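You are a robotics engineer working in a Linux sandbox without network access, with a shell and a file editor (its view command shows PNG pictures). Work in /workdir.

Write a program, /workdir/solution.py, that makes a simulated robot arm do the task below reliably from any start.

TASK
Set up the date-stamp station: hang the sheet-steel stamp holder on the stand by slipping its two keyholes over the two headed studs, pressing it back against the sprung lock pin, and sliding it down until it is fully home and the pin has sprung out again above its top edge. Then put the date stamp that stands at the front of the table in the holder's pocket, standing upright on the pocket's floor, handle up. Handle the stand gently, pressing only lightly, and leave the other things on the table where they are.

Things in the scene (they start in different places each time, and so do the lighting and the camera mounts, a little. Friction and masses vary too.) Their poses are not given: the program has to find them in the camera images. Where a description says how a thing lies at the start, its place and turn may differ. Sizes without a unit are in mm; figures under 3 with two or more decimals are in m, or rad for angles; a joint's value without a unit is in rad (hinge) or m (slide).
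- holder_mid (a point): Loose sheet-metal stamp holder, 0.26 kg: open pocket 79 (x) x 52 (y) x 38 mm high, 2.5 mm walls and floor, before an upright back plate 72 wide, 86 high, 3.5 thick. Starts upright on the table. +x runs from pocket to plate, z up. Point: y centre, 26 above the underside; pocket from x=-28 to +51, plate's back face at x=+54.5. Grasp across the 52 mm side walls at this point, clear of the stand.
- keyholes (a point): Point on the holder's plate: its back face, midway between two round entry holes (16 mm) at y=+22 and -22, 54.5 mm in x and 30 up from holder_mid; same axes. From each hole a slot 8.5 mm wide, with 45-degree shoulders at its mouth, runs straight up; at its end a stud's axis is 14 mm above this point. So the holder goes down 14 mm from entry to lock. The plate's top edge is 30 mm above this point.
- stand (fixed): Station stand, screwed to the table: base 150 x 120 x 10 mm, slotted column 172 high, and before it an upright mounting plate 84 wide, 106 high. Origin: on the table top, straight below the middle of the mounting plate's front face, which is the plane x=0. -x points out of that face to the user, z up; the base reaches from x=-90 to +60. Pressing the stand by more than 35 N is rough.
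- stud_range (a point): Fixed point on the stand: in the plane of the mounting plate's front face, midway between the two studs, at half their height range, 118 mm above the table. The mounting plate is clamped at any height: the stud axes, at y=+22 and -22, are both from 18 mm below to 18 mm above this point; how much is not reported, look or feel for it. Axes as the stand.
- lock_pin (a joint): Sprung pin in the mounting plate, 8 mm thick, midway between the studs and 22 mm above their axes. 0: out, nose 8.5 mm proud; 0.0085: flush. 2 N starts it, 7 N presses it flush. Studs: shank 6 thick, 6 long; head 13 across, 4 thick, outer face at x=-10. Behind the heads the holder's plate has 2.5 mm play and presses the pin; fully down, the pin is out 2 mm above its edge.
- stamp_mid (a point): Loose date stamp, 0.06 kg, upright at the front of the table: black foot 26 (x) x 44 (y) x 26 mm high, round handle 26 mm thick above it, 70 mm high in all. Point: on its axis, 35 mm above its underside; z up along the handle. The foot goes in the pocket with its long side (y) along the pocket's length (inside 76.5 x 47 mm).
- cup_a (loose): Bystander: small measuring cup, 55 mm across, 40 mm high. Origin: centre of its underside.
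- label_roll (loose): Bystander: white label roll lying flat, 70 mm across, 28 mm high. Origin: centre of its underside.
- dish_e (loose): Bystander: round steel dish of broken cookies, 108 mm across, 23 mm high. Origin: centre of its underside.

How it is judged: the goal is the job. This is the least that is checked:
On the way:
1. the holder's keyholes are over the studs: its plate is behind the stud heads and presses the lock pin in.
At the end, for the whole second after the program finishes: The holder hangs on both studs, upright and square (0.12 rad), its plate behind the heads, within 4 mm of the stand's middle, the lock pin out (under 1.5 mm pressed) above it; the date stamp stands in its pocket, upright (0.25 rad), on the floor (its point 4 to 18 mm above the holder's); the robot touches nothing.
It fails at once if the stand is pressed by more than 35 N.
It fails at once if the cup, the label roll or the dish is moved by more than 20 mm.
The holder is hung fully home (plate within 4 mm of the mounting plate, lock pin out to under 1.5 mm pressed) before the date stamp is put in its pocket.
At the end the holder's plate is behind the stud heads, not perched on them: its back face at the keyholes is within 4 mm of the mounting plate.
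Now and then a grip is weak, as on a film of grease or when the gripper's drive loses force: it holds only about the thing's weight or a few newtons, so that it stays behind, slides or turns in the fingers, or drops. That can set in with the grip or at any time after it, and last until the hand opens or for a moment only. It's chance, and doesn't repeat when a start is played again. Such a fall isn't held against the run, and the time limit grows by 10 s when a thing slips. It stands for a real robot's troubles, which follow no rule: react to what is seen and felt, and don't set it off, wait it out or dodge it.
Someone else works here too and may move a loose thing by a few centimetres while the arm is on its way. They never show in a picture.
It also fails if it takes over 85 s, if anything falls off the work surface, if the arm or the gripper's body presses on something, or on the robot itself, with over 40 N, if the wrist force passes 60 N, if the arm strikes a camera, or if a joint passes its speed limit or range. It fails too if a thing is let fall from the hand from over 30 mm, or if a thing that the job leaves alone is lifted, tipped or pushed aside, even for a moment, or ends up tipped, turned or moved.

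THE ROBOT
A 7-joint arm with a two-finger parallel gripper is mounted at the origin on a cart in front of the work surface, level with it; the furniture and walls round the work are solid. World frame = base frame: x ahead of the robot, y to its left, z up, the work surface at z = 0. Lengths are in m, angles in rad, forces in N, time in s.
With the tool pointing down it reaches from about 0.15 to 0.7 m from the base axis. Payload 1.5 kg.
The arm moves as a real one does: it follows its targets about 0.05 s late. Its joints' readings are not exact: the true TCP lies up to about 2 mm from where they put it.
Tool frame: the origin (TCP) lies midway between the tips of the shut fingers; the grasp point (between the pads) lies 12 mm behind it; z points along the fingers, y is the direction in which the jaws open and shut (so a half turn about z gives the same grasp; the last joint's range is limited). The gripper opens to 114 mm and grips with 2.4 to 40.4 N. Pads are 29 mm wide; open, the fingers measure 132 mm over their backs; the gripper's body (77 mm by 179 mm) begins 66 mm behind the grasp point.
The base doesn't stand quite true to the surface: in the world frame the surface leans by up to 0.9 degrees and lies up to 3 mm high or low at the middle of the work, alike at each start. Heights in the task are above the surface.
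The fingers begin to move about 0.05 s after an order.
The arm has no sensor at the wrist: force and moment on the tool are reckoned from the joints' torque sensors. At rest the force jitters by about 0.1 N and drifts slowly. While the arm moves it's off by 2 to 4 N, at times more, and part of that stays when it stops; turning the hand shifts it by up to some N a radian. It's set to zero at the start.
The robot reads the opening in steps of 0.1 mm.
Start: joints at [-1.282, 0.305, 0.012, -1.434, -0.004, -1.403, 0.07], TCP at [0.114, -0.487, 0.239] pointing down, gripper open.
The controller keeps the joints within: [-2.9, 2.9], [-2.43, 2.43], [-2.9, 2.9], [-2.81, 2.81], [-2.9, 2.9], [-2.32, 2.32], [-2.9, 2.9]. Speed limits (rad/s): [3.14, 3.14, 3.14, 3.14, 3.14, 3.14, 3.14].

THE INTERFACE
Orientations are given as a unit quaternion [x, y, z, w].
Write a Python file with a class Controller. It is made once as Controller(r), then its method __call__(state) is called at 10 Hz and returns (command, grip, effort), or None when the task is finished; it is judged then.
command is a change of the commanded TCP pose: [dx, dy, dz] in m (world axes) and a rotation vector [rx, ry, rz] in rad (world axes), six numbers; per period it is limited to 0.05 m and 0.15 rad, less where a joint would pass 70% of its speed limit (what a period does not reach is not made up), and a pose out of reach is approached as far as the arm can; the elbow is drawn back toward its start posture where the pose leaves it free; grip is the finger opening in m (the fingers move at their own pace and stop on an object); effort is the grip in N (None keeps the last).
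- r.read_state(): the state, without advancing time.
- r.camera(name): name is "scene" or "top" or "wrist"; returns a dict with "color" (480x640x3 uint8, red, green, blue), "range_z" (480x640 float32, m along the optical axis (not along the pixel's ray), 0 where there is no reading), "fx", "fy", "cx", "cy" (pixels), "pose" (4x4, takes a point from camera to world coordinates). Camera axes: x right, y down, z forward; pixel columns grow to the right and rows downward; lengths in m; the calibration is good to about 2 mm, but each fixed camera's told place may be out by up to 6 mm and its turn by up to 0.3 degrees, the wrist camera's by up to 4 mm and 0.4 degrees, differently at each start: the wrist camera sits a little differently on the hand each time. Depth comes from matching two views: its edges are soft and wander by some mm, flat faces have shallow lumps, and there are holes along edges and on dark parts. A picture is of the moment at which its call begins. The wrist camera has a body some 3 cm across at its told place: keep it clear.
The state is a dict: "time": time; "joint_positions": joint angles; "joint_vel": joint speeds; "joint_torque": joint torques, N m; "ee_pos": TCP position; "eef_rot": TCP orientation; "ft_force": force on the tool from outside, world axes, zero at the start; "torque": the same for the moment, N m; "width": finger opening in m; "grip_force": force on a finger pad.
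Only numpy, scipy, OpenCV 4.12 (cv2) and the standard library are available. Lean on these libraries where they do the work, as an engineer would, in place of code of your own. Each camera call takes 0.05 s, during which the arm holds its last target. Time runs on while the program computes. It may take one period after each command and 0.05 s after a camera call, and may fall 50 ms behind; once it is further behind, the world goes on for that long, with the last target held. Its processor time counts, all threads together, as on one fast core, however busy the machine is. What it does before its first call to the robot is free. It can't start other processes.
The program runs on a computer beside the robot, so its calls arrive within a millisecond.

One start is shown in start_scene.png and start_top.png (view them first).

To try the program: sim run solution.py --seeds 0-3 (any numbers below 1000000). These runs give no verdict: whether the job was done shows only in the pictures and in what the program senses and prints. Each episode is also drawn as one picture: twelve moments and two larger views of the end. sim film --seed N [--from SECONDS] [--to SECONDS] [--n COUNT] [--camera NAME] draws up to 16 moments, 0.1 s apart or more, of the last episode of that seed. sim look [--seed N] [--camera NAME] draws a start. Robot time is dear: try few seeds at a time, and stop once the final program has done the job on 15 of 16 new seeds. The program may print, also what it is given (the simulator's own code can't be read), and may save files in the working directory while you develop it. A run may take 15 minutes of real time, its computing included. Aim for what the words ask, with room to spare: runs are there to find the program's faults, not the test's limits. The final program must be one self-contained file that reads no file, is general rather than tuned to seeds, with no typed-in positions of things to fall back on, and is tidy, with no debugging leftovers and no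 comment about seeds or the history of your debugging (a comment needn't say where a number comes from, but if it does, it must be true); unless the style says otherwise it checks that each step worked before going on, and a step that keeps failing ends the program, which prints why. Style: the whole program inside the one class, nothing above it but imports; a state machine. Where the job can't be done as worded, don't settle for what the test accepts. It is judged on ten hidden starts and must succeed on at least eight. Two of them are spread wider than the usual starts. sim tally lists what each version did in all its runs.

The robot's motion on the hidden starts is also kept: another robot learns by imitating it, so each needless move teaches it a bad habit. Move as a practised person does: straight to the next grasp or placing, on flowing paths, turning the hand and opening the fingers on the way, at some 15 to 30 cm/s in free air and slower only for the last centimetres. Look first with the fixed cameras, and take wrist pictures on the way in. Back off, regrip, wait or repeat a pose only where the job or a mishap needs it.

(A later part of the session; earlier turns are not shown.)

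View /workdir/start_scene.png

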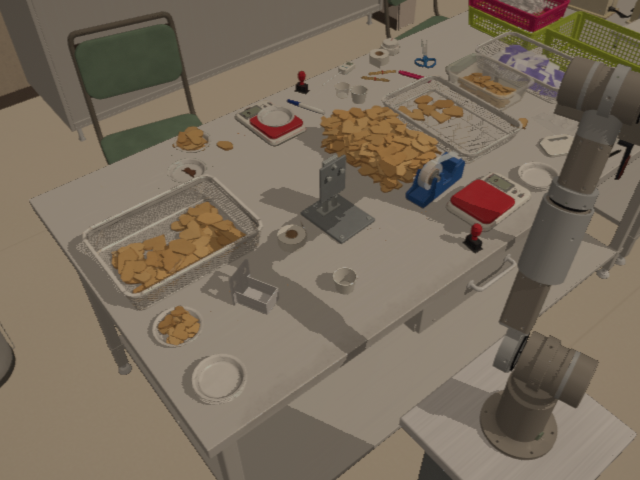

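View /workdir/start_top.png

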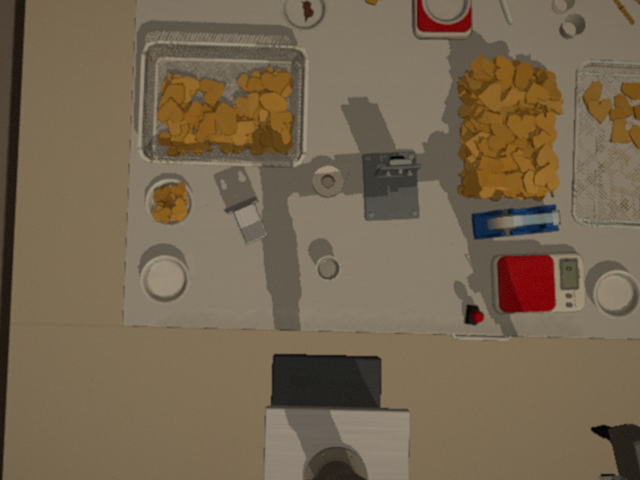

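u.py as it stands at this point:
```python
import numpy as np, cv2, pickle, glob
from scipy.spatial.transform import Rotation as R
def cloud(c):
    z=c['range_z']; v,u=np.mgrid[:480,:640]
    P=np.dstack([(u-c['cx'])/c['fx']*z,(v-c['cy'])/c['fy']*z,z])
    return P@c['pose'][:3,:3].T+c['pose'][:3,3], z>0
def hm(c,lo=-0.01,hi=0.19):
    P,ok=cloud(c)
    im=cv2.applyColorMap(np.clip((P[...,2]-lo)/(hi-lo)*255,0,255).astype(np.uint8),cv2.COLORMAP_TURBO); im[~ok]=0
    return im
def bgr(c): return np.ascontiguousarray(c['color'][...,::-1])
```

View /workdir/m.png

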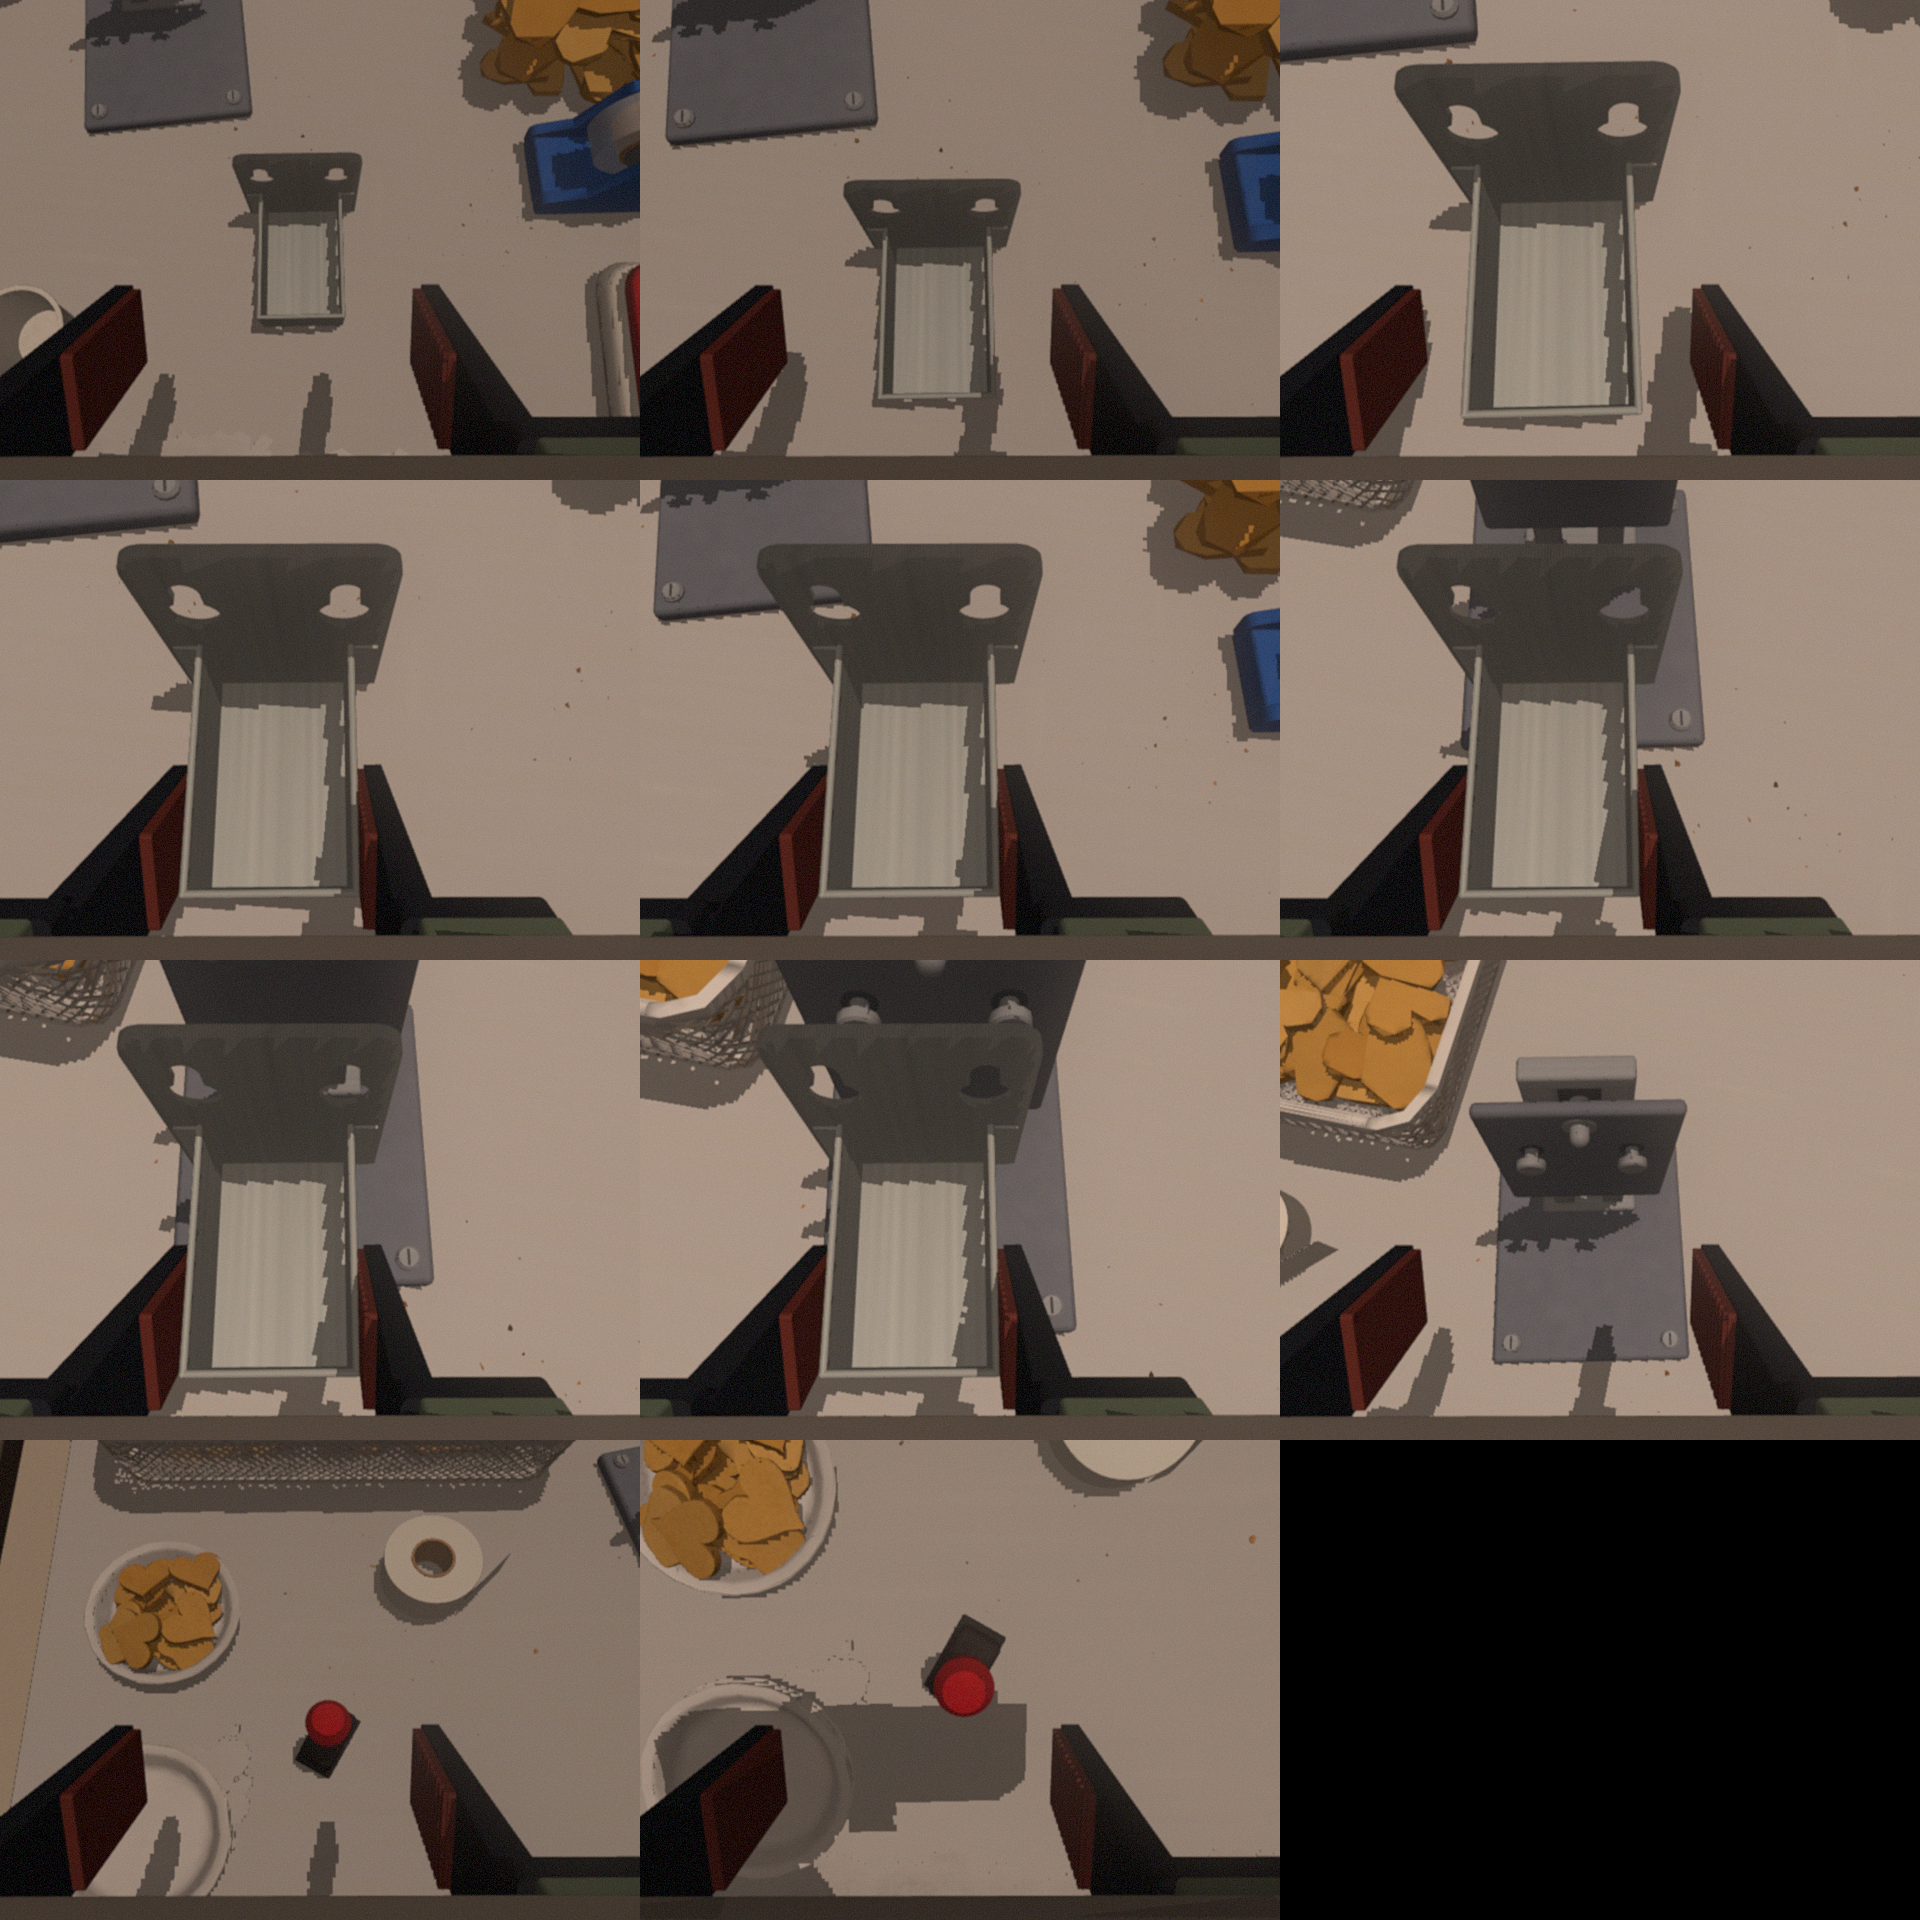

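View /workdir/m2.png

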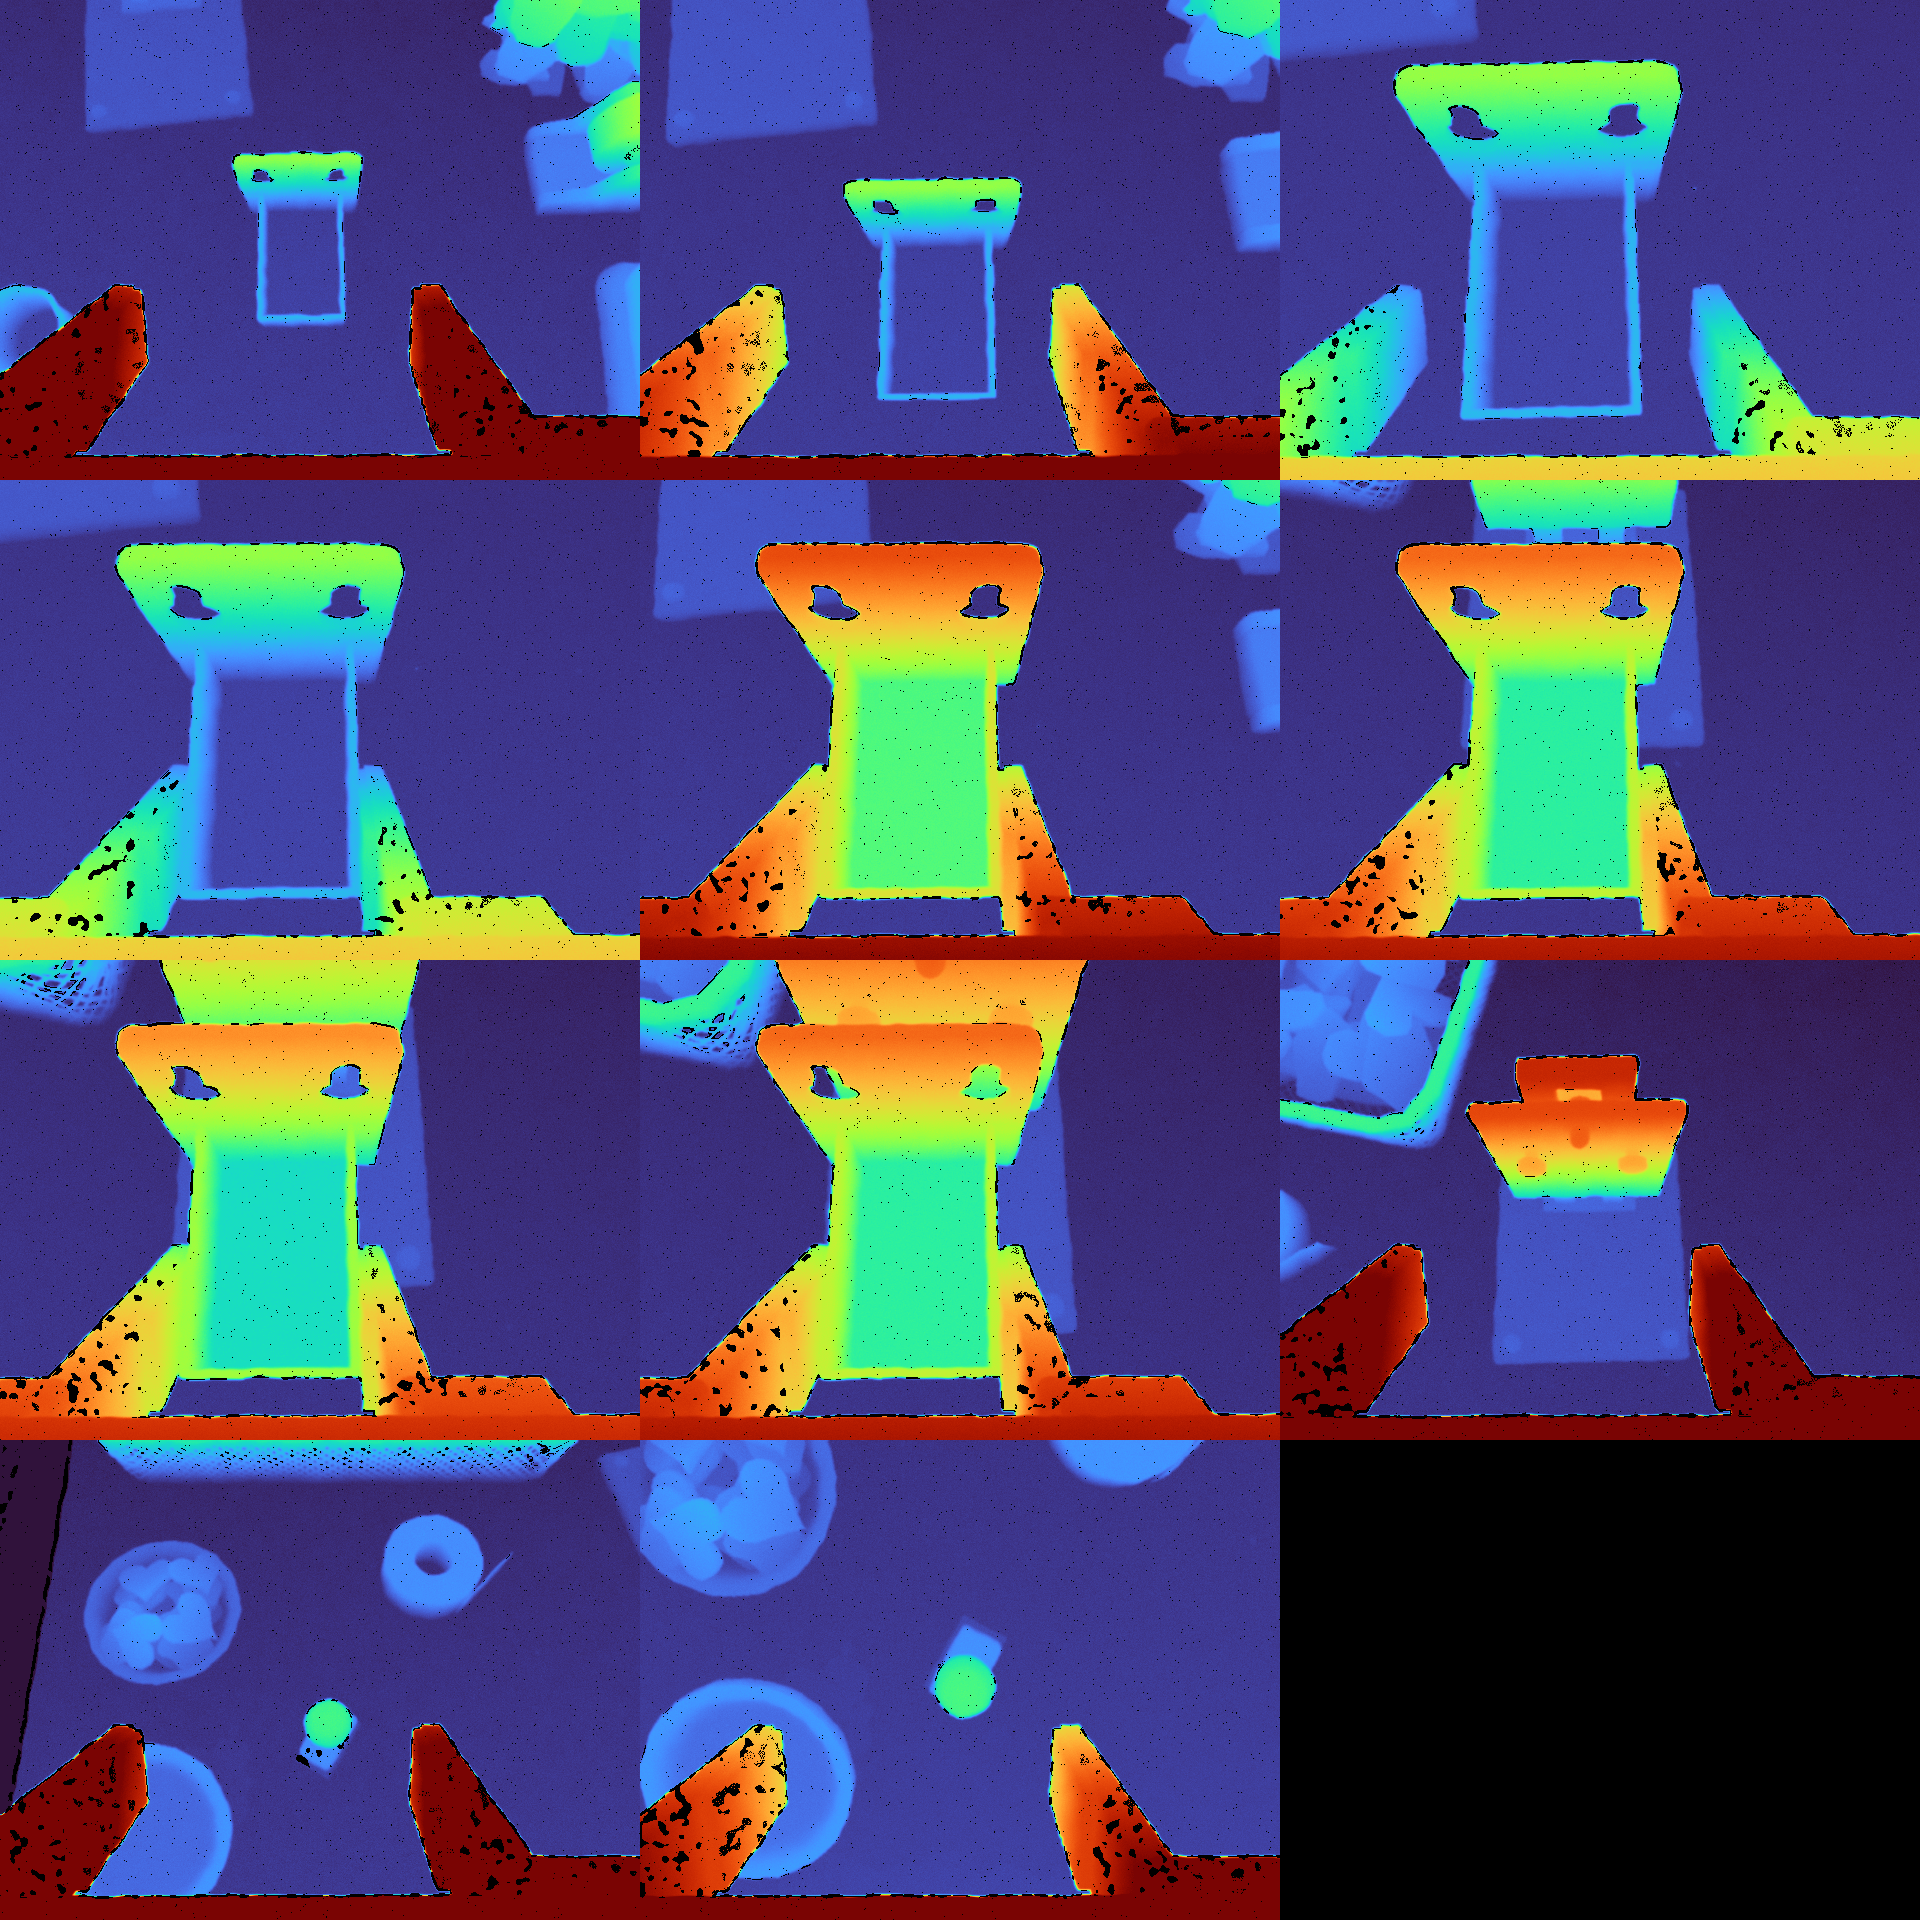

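```bash
cd /workdir; cat > f1.py <<'E'
from u import *
from scipy.spatial import cKDTree
import time
np.set_printoptions(precision=2,suppress=True,linewidth=200)
log,pics=pickle.load(open('d/ex.pkl','rb'))
def box(lo,hi,step=1.5):
    out=[]
    for a in range(3):
        b,c=(a+1)%3,(a+2)%3
        g=[lo[k]+(hi[k]-lo[k])*(np.arange(n)+.5)/n for k in(b,c) for n in[max(1,round((hi[k]-lo[k])/step))]]
        B,C=np.meshgrid(*g)
        for s,v in((-1,lo[a]),(1,hi[a])):
            p=np.zeros((B.size,6));p[:,a]=v;p[:,b]=B.ravel();p[:,c]=C.ravel();p[:,3+a]=s;out.append(p)
    return np.vstack(out)
BX=[((51,-36,-26),(54.5,36,60)),((-28,-26,-26),(51,26,-23.5)),((-28,23.5,-26),(51,26,12)),((-28,-26,-26),(51,-23.5,12)),((-28,-26,-26),(-25.5,26,12))]
M=np.vstack([box(*b) for b in BX]);q=M[:,:3]+.1*M[:,3:]
for lo,hi in BX: k=~((q>lo)&(q<hi)).all(1);M=M[k];q=q[k]
M[:,:3]/=1000
def pts(c,step=3):
    P,ok=cloud(c);z=c['range_z'];zz=cv2.medianBlur(z,3)
    g=cv2.dilate(zz,np.ones((3,3)))-cv2.erode(zz,np.ones((3,3)))
    ok&=g<.025*z
    return P[::step,::step][ok[::step,::step]]
def icp(P,T,M,cam,gates):
    T=T.copy();e=(cam-T[:3,3])@T[:3,:3];M=M[((e-M[:,:3])*M[:,3:]).sum(1)>0];tr=cKDTree(M[:,:3])
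    for g in gates:
        L=(P-T[:3,3])@T[:3,:3];d,i=tr.query(L,distance_upper_bound=g);k=d<g;L=L[k];m=M[i[k]];n=m[:,3:]
        r=((L-m[:,:3])*n).sum(1);w=1/(1+(r/(g/4))**2);J=np.c_[n,np.cross(L,n)]
        x=np.linalg.solve(J.T@(J*w[:,None])+np.diag([1,1,1,1e-3,1e-3,1e-3])*.1,J.T@(w*r))
        D=np.eye(4);D[:3,:3]=R.from_rotvec(x[3:]).as_matrix();D[:3,3]=x[:3];T=T@D
    return T,k.sum(),r.std()
def tool(st):
    T=np.eye(4);T[:3,:3]=R.from_quat(st['eef_rot']).as_matrix();T[:3,3]=st['ee_pos'];return T
def sh(T): return np.r_[T[:3,3]*1000,R.from_matrix(T[:3,:3]).as_euler('xyz',degrees=True)]
if __name__=='__main__':
  T=np.eye(4);T[:3,:3]=R.from_euler('z',.105).as_matrix();T[:3,3]=[.464,-.136,.028]
  fig=[]
  for i in range(8):
    st,c=pics[i];E=tool(st)
    if i>3:T=E@G
    t=time.time();P=pts(c);T,n,s=icp(P,T,M,c['pose'][:3,3],[.008]*3+[.004]*3+[.002]*4);G=np.linalg.inv(E)@T
    print(i,sh(T),sh(np.linalg.inv(c['pose'])@T),n,round(s*1000,3),round(time.time()-t,3),sh(np.linalg.inv(E)@c['pose']))
    if i in(4,7):
        L=(pts(c,1)-T[:3,3])@T[:3,:3]*1000;im=np.zeros((600,1900,3),np.uint8)
        for (a,b,cc,off) in((1,2,0,300),(0,2,1,800),(0,1,2,1500)):
            k=(abs(L[:,1])<48)&(L[:,0]>-35)&(L[:,0]<95)&(L[:,2]>-35)&(L[:,2]<75)
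            if a==1:k&=(L[:,0]>45)&(L[:,0]<58)
            Q=L[k];im[np.clip((380-Q[:,b]*5).astype(int),0,599),(off+Q[:,a]*5).astype(int).clip(0,1899)]=255
        for y in(-22,22):cv2.circle(im,(300+y*5,380-150),40,(0,0,255))
        cv2.rectangle(im,(120,80),(480,510),(0,0,255));fig.append(im)
  # stand
  st,c=pics[8];P=pts(c,1);S=np.eye(4);S[:3,:3]=R.from_euler('z',.209).as_matrix();S[:3,3]=[.66,-.004,.118]
  F=box((0,-38,-40),(6,38,15));F=F[F[:,3]<0];F[:,:3]/=1000
  S,n,s=icp(P,S,F,c['pose'][:3,3],[.008]*3+[.004]*3+[.002]*4);print(sh(S),n,s)
  L=(P-S[:3,3])@S[:3,:3]*1000;im=np.zeros((800,1900,3),np.uint8)
  for (a,b,cc,off) in((1,2,0,300),(0,2,1,800),(0,1,2,1500)):
    k=(abs(L[:,1])<55)&(L[:,0]>-15)&(L[:,0]<60)&(L[:,2]>-90)&(L[:,2]<65);Q=L[k]
    im[np.clip((330-Q[:,b]*5).astype(int),0,799),(off+Q[:,a]*5).astype(int).clip(0,1899)]=cv2.applyColorMap(((Q[:,0]+15)*8).clip(0,255).astype(np.uint8)[:,None],cv2.COLORMAP_TURBO)[:,0]
  cv2.imwrite('m.png',np.vstack(fig+[im]))
E
python3 f1.py
cat > kin.py <<'E'
from u import *
from scipy.optimize import least_squares
log,pics=pickle.load(open('d/ex.pkl','rb'))
Q=np.array([s['joint_positions'] for s,_,_ in log]);P=np.array([s['ee_pos'] for s,_,_ in log]);O=R.from_quat([s['eef_rot'] for s,_,_ in log])
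import itertools
best=[]
for sg in itertools.product([1,-1],repeat=7):
    r=R.identity(len(Q));Rs=[]
    for j,ax in enumerate('zyzyzyz'): r=r*R.from_euler(ax,Q[:,j]*sg[j]);Rs.append(r)
    d=r.inv()*O;e=(d*d.mean().inv()).magnitude().mean();best.append((e,sg,d.mean().as_rotvec(),Rs))
best.sort(key=lambda x:x[0]);print([b[:3] for b in best[:2]])
Rs=best[0][3];A=np.concatenate([np.tile([0,0,1.],(len(Q),1))[...,None]]+[Rs[j].as_matrix()[:,:,[k]] for j,k in((1,2),(3,2),(5,2),(2,0),(3,0))],2)
x=np.linalg.lstsq(A.reshape(-1,A.shape[2]),P.ravel(),rcond=None)[0];print(x,abs(A@x-P).max())
E
python3 kin.py
```

View /workdir/m.png

View /workdir/pics/film_5_1.png

```text
0 [ 464.81 -135.1    26.37    0.07    1.14    6.94] [ -16.33   22.93  324.79 -179.48  -16.81  -91.1 ] 1520 0.657 0.266 [  69.42   14.26 -163.82  -14.28   -0.02   90.  ]
1 [ 465.17 -135.6    26.72    0.12    1.      7.08] [ -13.95   46.14  246.97 -179.39  -16.9   -90.97] 2625 0.607 0.095 [  69.42   14.26 -163.82  -14.29   -0.02   90.  ]
2 [ 465.82 -135.66   27.14    0.3     0.9     6.98] [ -16.7    27.01  167.74 -179.1   -16.71  -91.34] 6879 0.535 0.119 [  69.43   14.25 -163.81  -14.28   -0.02   90.  ]
3 [ 465.86 -134.82   27.15    0.29    0.92    6.34] [ -16.88   27.3   167.69 -179.35  -16.76  -90.59] 6967 0.532 0.119 [  69.42   14.26 -163.82  -14.28   -0.02   90.  ]
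4 [ 465.05 -131.55   95.81    0.37    1.18    6.68] [ -16.96   27.29  167.74 -179.38  -16.82  -90.52] 6927 0.534 0.113 [  69.42   14.25 -163.82  -14.29   -0.02   90.  ]
5 [533.71 -29.54  87.28   0.31   0.98  12.29] [ -16.85   27.32  167.77 -179.33  -16.83  -90.59] 6942 0.54 0.132 [  69.42   14.26 -163.82  -14.29   -0.02   90.  ]
6 [563.35 -22.65  77.13   0.12   0.98  12.36] [ -16.92   27.32  167.8  -179.5   -16.83  -90.54] 6924 0.536 0.15 [  69.43   14.25 -163.82  -14.28   -0.02   90.  ]
7 [582.9  -16.53  87.49   0.23   0.98  12.52] [ -16.91   27.34  167.79 -179.41  -16.84  -90.53] 6927 0.525 0.116 [  69.42   14.26 -163.82  -14.29   -0.02   90.  ]
[659.98  -4.   118.     0.01   1.13  13.19] 5475 0.00038182989693536125
[(np.float64(3.0248999229057065e-16), (1, 1, 1, -1, 1, -1, 1), array([-1.91679942e-17,  3.48786850e-16,  3.14159265e+00])), (np.float64(0.16007637499608715), (1, 1, -1, -1, 1, -1, 1), array([-0.03137233,  0.14034068,  3.02059505]))]
[ 0.12573424  0.41284687  0.37823705  0.24237818  0.00481903 -0.03652589] 0.04553809455427993
```

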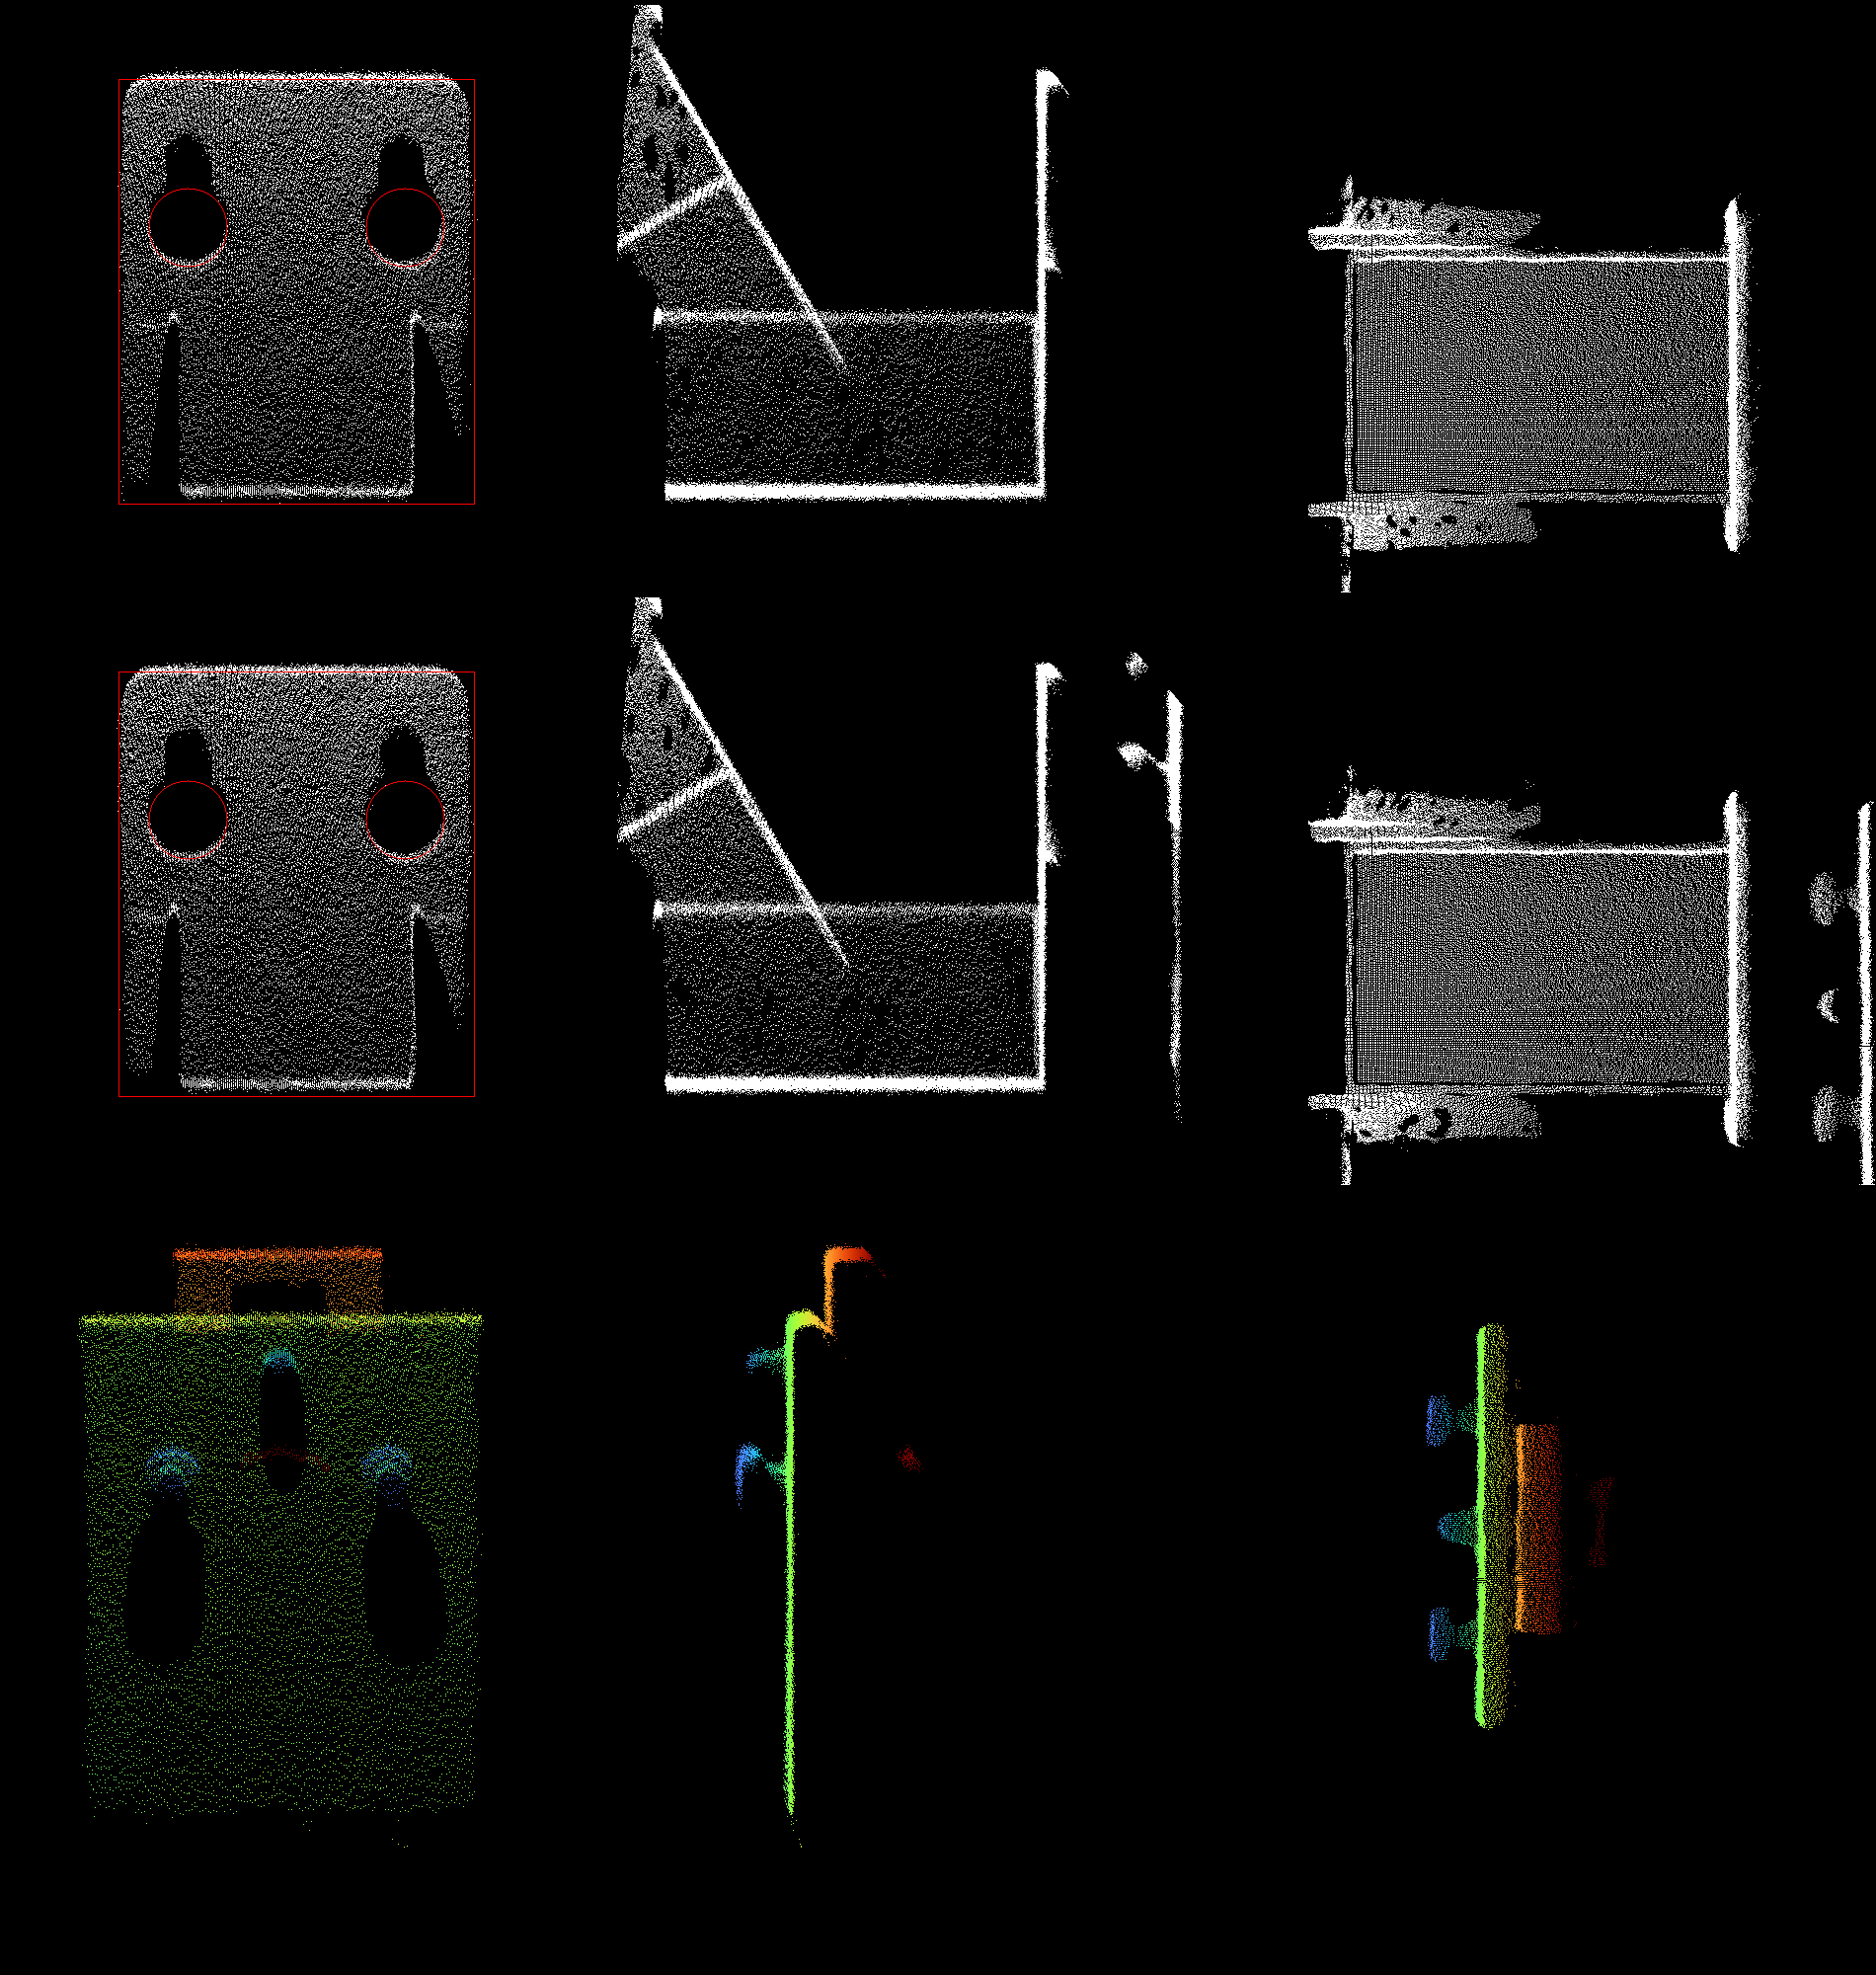

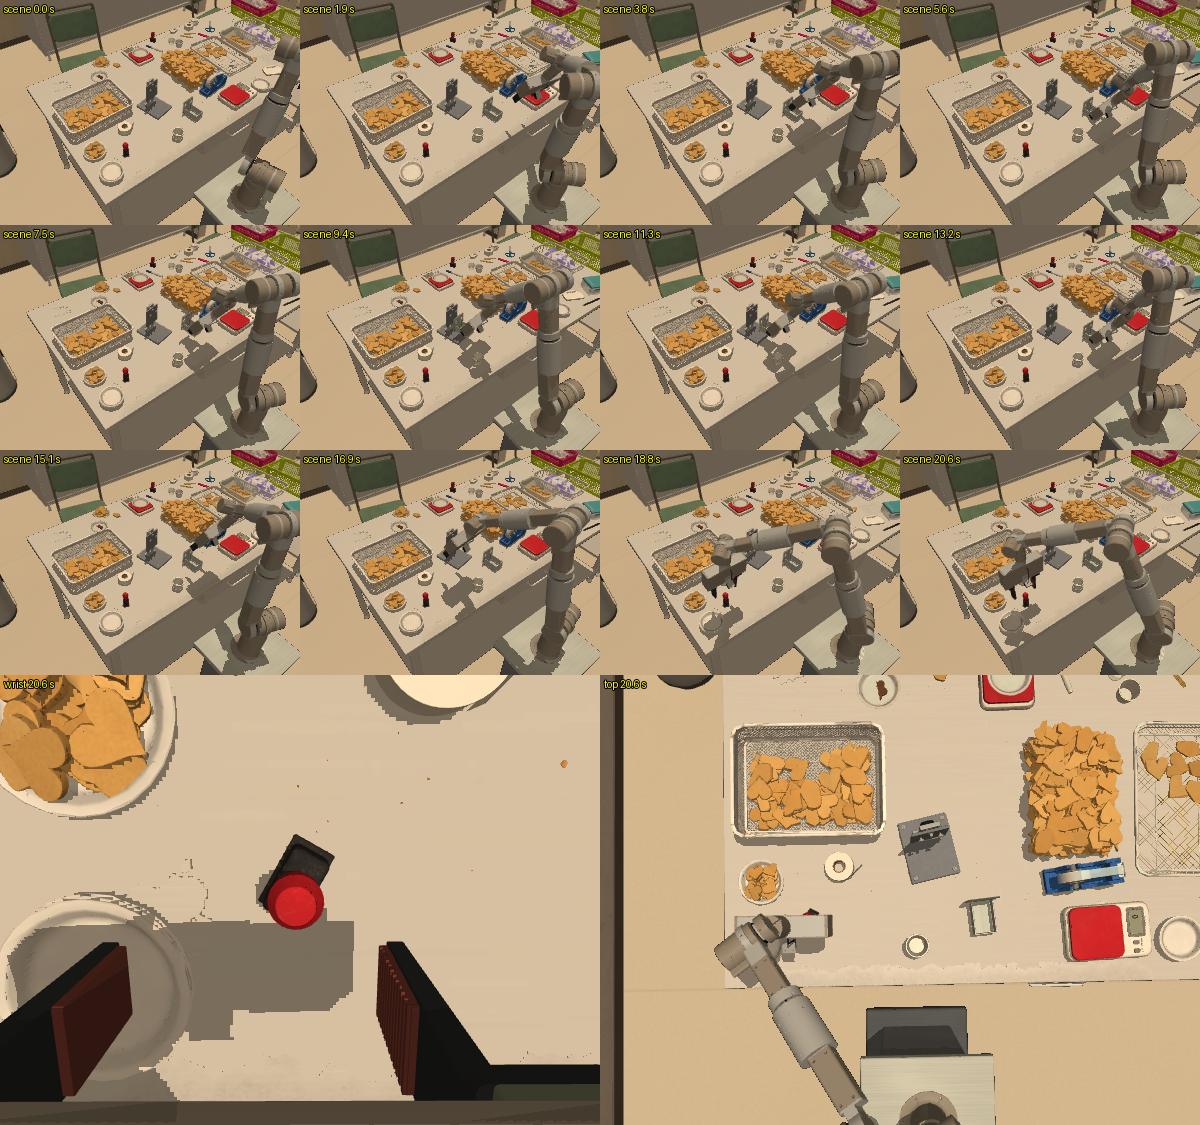

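```bash
cd /workdir; cat > kin.py <<'E'
from u import *
log,pics=pickle.load(open('d/ex.pkl','rb'))
Q=np.array([s['joint_positions'] for s,_,_ in log]);P=np.array([s['ee_pos'] for s,_,_ in log])
sg=(1,1,1,-1,1,-1,1)
def rots(q):
    out=[np.eye(3)]
    for j in range(7):
        c,s=np.cos(q[j]*sg[j]),np.sin(q[j]*sg[j])
        out.append(out[-1]@(np.array([[c,-s,0],[s,c,0],[0,0,1]]) if j%2==0 else np.array([[c,0,s],[0,1,0],[-s,0,c]])))
    return out
A=np.array([np.hstack(rots(q)) for q in Q]);x=np.linalg.lstsq(A.reshape(-1,24),P.ravel(),rcond=1e-8)[0];L=x.reshape(8,3)
def fk(q):
    r=rots(q);o=np.cumsum([r[i]@L[i] for i in range(8)],0)
    ax=np.array([r[j+1][:,2 if j%2==0 else 1]*sg[j] for j in range(7)])
    return o[-1],r[-1]@np.diag([-1,-1,1]),np.r_[np.cross(ax,o[-1]-o[:7]).T,ax.T]
q0=np.array([-1.282,0.305,0.012,-1.434,-0.004,-1.403,0.07])
def ori(yaw,tilt): return R.from_euler('z',yaw)*R.from_euler('y',-tilt)*R.from_euler('x',np.pi)
def go(q,p,O,n=25):
    p0,R0,_=fk(q);R0=R.from_matrix(R0);rv=(O*R0.inv()).as_rotvec();mx=0;sm=9
    for i in range(1,n+1):
        u=i/n;u=u*u*(3-2*u);qq=q.copy()
        for k in range(4):
            a,b,J=fk(q);e=np.r_[p0+(p-p0)*u-a,(R.from_rotvec(rv*u)*R0*R.from_matrix(b).inv()).as_rotvec()]
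            Ji=J.T@np.linalg.inv(J@J.T+1e-5*np.eye(6));q=q+Ji@e+(np.eye(7)-Ji@J)@(q0-q)*.02
        mx=max(mx,abs(q-qq).max()*10);sm=min(sm,np.linalg.svd(J)[1][-1])
    return q,mx,sm
if __name__=='__main__':
    np.set_printoptions(precision=2,suppress=True,linewidth=200)
    print(L.round(4)*1000,abs(A@x-P).max())
    for t in(15,25,30):
      for p in([.36,-.18],[.36,0],[.36,.3],[.45,.3],[.5,0]):
        for yaw in(-.6,0,.6):
            O=ori(yaw,np.radians(t));q,a,b=go(q0,np.r_[p,.14],O);q,c,d=go(q,np.r_[p,.016],O,10);q2,e,f=go(q,np.array([.58,0,.09]),ori(0,np.radians(t)),16)
            print(t,p,yaw,q,np.array([a,c,e]),np.array([b,d,f]))
E
python3 kin.py
```

```text
[[ -0.    0.  101. ]
 [  0.   28.8 101. ]
 [  0.   28.8 219.2]
 [ -0.  -28.1 219.2]
 [ -0.  -28.1 185.9]
 [  0.  -17.3 185.9]
 [  0.  -17.3 159.7]
 [  0.   -0.  159.7]] 6.661338147750939e-16
15 [0.36, -0.18] -0.6 [-0.62  0.2   0.33 -2.37 -0.4  -0.36  0.66] [0.5  0.61 0.54] [0.17 0.09 0.09]
15 [0.36, -0.18] 0 [-0.8   0.21  0.37 -2.3   0.09 -0.4  -0.52] [0.48 0.61 0.86] [0.19 0.13 0.13]
15 [0.36, -0.18] 0.6 [-0.94  0.28  0.44 -2.19  0.21 -0.59 -1.29] [0.84 0.56 1.58] [0.2  0.19 0.17]
15 [0.36, 0] -0.6 [-0.56  0.12  0.92 -2.52 -0.7  -0.49  1.57] [0.7  1.36 1.02] [0.13 0.07 0.07]
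15 [0.36, 0] 0 [-0.5   0.09  0.68 -2.52 -0.34 -0.31  0.49] [0.65 1.02 0.64] [0.15 0.05 0.06]
15 [0.36, 0] 0.6 [-0.53  0.14  0.54 -2.4   0.19 -0.41 -0.77] [0.64 0.68 1.04] [0.19 0.11 0.11]
15 [0.36, 0.3] -0.6 [-1.23 -0.97  1.89 -2.01  0.87 -0.89  0.85] [1.61 0.47 1.1 ] [0.13 0.19 0.18]
15 [0.36, 0.3] 0 [-1.24 -0.68  2.08 -2.15  0.71 -0.58  0.4 ] [1.47 0.54 0.98] [0.09 0.12 0.15]
15 [0.36, 0.3] 0.6 [ 0.06  0.32  0.88 -2.28 -0.72 -0.5   0.9 ] [1.07 0.87 0.62] [0.07 0.07 0.1 ]
15 [0.45, 0.3] -0.6 [ 0.34  0.55  0.62 -1.87 -0.73 -0.93  1.96] [2.44 0.47 1.54] [0.08 0.19 0.18]
15 [0.45, 0.3] 0 [ 0.21  0.48  0.69 -2.01 -0.79 -0.72  1.41] [1.75 0.47 1.  ] [0.09 0.17 0.16]
15 [0.45, 0.3] 0.6 [ 0.1   0.45  0.71 -2.05 -0.62 -0.56  0.62] [1.12 0.43 0.46] [0.11 0.15 0.15]
15 [0.5, 0] -0.6 [-0.16  0.39  0.41 -2.08 -0.63 -0.6   1.32] [0.77 0.44 0.88] [0.18 0.15 0.15]
15 [0.5, 0] 0 [-0.3   0.36  0.46 -2.12 -0.43 -0.46  0.48] [0.57 0.49 0.29] [0.17 0.14 0.14]
15 [0.5, 0] 0.6 [-0.51  0.39  0.61 -2.07 -0.16 -0.53 -0.44] [0.55 0.5  0.7 ] [0.19 0.17 0.17]
25 [0.36, -0.18] -0.6 [-0.77  0.16  0.4  -2.58 -1.67 -0.15  1.85] [0.58 3.46 1.46] [0.12 0.02 0.02]
25 [0.36, -0.18] 0 [-0.92  0.19  0.38 -2.38  0.65 -0.26 -1.16] [0.55 0.6  1.61] [0.16 0.08 0.08]
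25 [0.36, -0.18] 0.6 [-1.08  0.3   0.43 -2.21  0.55 -0.59 -1.73] [1.04 0.54 2.21] [0.2  0.18 0.13]
25 [0.36, 0] -0.6 [-1.44 -0.49  1.99 -2.63  0.2  -0.15  1.03] [0.89 1.62 1.01] [0.11 0.07 0.08]
25 [0.36, 0] 0 [-1.46 -0.2   1.86 -2.75 -0.13  0.07  0.57] [0.7  4.43 1.08] [0.13 0.02 0.03]
25 [0.36, 0] 0.6 [-0.59  0.14  0.43 -2.45  0.79 -0.35 -1.49] [0.8  0.64 1.88] [0.18 0.09 0.09]
25 [0.36, 0.3] -0.6 [-1.11 -1.13  1.82 -2.03  0.88 -0.87  0.92] [1.59 0.42 1.19] [0.16 0.22 0.14]
25 [0.36, 0.3] 0 [-1.09 -0.75  2.02 -2.25  0.77 -0.39  0.44] [1.38 0.64 1.12] [0.15 0.15 0.12]
25 [0.36, 0.3] 0.6 [-1.38 -0.36  2.42 -2.4   0.29 -0.08  0.24] [1.08 2.26 0.86] [0.07 0.04 0.07]
25 [0.45, 0.3] -0.6 [-1.35 -1.09  1.92 -1.86  0.79 -0.83  0.92] [2.17 0.48 1.17] [0.1  0.2  0.14]
25 [0.45, 0.3] 0 [-1.39 -0.74  2.16 -2.09  0.66 -0.39  0.41] [1.96 0.52 0.78] [0.08 0.15 0.13]
25 [0.45, 0.3] 0.6 [ 0.22  0.39  0.51 -2.21 -0.98 -0.25  0.97] [1.52 0.93 0.6 ] [0.07 0.06 0.06]
25 [0.5, 0] -0.6 [-0.17  0.37  0.49 -2.24 -1.13 -0.56  1.86] [1.06 0.77 1.27] [0.13 0.11 0.1 ]
25 [0.5, 0] 0 [-0.08  0.33  0.18 -2.27 -0.7  -0.14  0.75] [0.63 1.02 0.36] [0.11 0.06 0.06]
25 [0.5, 0] 0.6 [-0.63  0.37  0.64 -2.17  0.14 -0.33 -0.78] [0.58 0.55 1.03] [0.17 0.14 0.13]
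30 [0.36, -0.18] -0.6 [-2.14 -0.47  2.09 -2.73 -0.32  0.27  1.01] [0.62 4.9  0.83] [0.09 0.02 0.07]
30 [0.36, -0.18] 0 [-0.97  0.21  0.33 -2.4   1.13 -0.27 -1.72] [0.67 1.17 2.32] [0.14 0.06 0.05]
30 [0.36, -0.18] 0.6 [-1.14  0.33  0.41 -2.22  0.69 -0.62 -1.93] [1.14 0.52 2.62] [0.2  0.17 0.1 ]
30 [0.36, 0] -0.6 [-1.4  -0.6   2.01 -2.65  0.46 -0.07  0.87] [1.   1.39 0.91] [0.11 0.09 0.09]
30 [0.36, 0] 0 [-1.47 -0.18  1.95 -2.77  0.5   0.18  0.01] [0.73 3.95 0.79] [0.12 0.02 0.02]
30 [0.36, 0] 0.6 [-0.63  0.16  0.35 -2.47  1.12 -0.38 -1.92] [0.89 1.   2.48] [0.17 0.07 0.07]
30 [0.36, 0.3] -0.6 [-1.07 -1.22  1.79 -2.03  0.89 -0.87  0.95] [1.62 0.4  1.26] [0.17 0.22 0.11]
30 [0.36, 0.3] 0 [-1.02 -0.81  2.01 -2.3   0.84 -0.31  0.44] [1.41 0.67 1.18] [0.16 0.14 0.1 ]
30 [0.36, 0.3] 0.6 [-1.33 -0.38  2.41 -2.47  0.35  0.07  0.22] [1.09 1.92 0.98] [0.08 0.06 0.07]
30 [0.45, 0.3] -0.6 [-1.3  -1.17  1.88 -1.88  0.8  -0.81  0.95] [1.92 0.45 1.2 ] [0.13 0.21 0.11]
30 [0.45, 0.3] 0 [-1.32 -0.77  2.15 -2.15  0.67 -0.28  0.45] [1.66 0.5  0.86] [0.11 0.16 0.11]
30 [0.45, 0.3] 0.6 [ 0.07  0.4   0.61 -2.31 -1.75 -0.22  1.68] [1.97 2.42 1.24] [0.04 0.03 0.04]
30 [0.5, 0] -0.6 [-0.26  0.39  0.64 -2.32 -1.4  -0.64  2.13] [1.27 0.92 1.42] [0.11 0.11 0.07]
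30 [0.5, 0] 0 [ 0.28  0.4  -0.25 -2.29 -0.75  0.09  0.84] [0.66 2.97 0.76] [0.08 0.03 0.07]
30 [0.5, 0] 0.6 [-0.73  0.37  0.71 -2.21  0.38 -0.25 -1.06] [0.67 0.57 1.22] [0.16 0.13 0.11]
```

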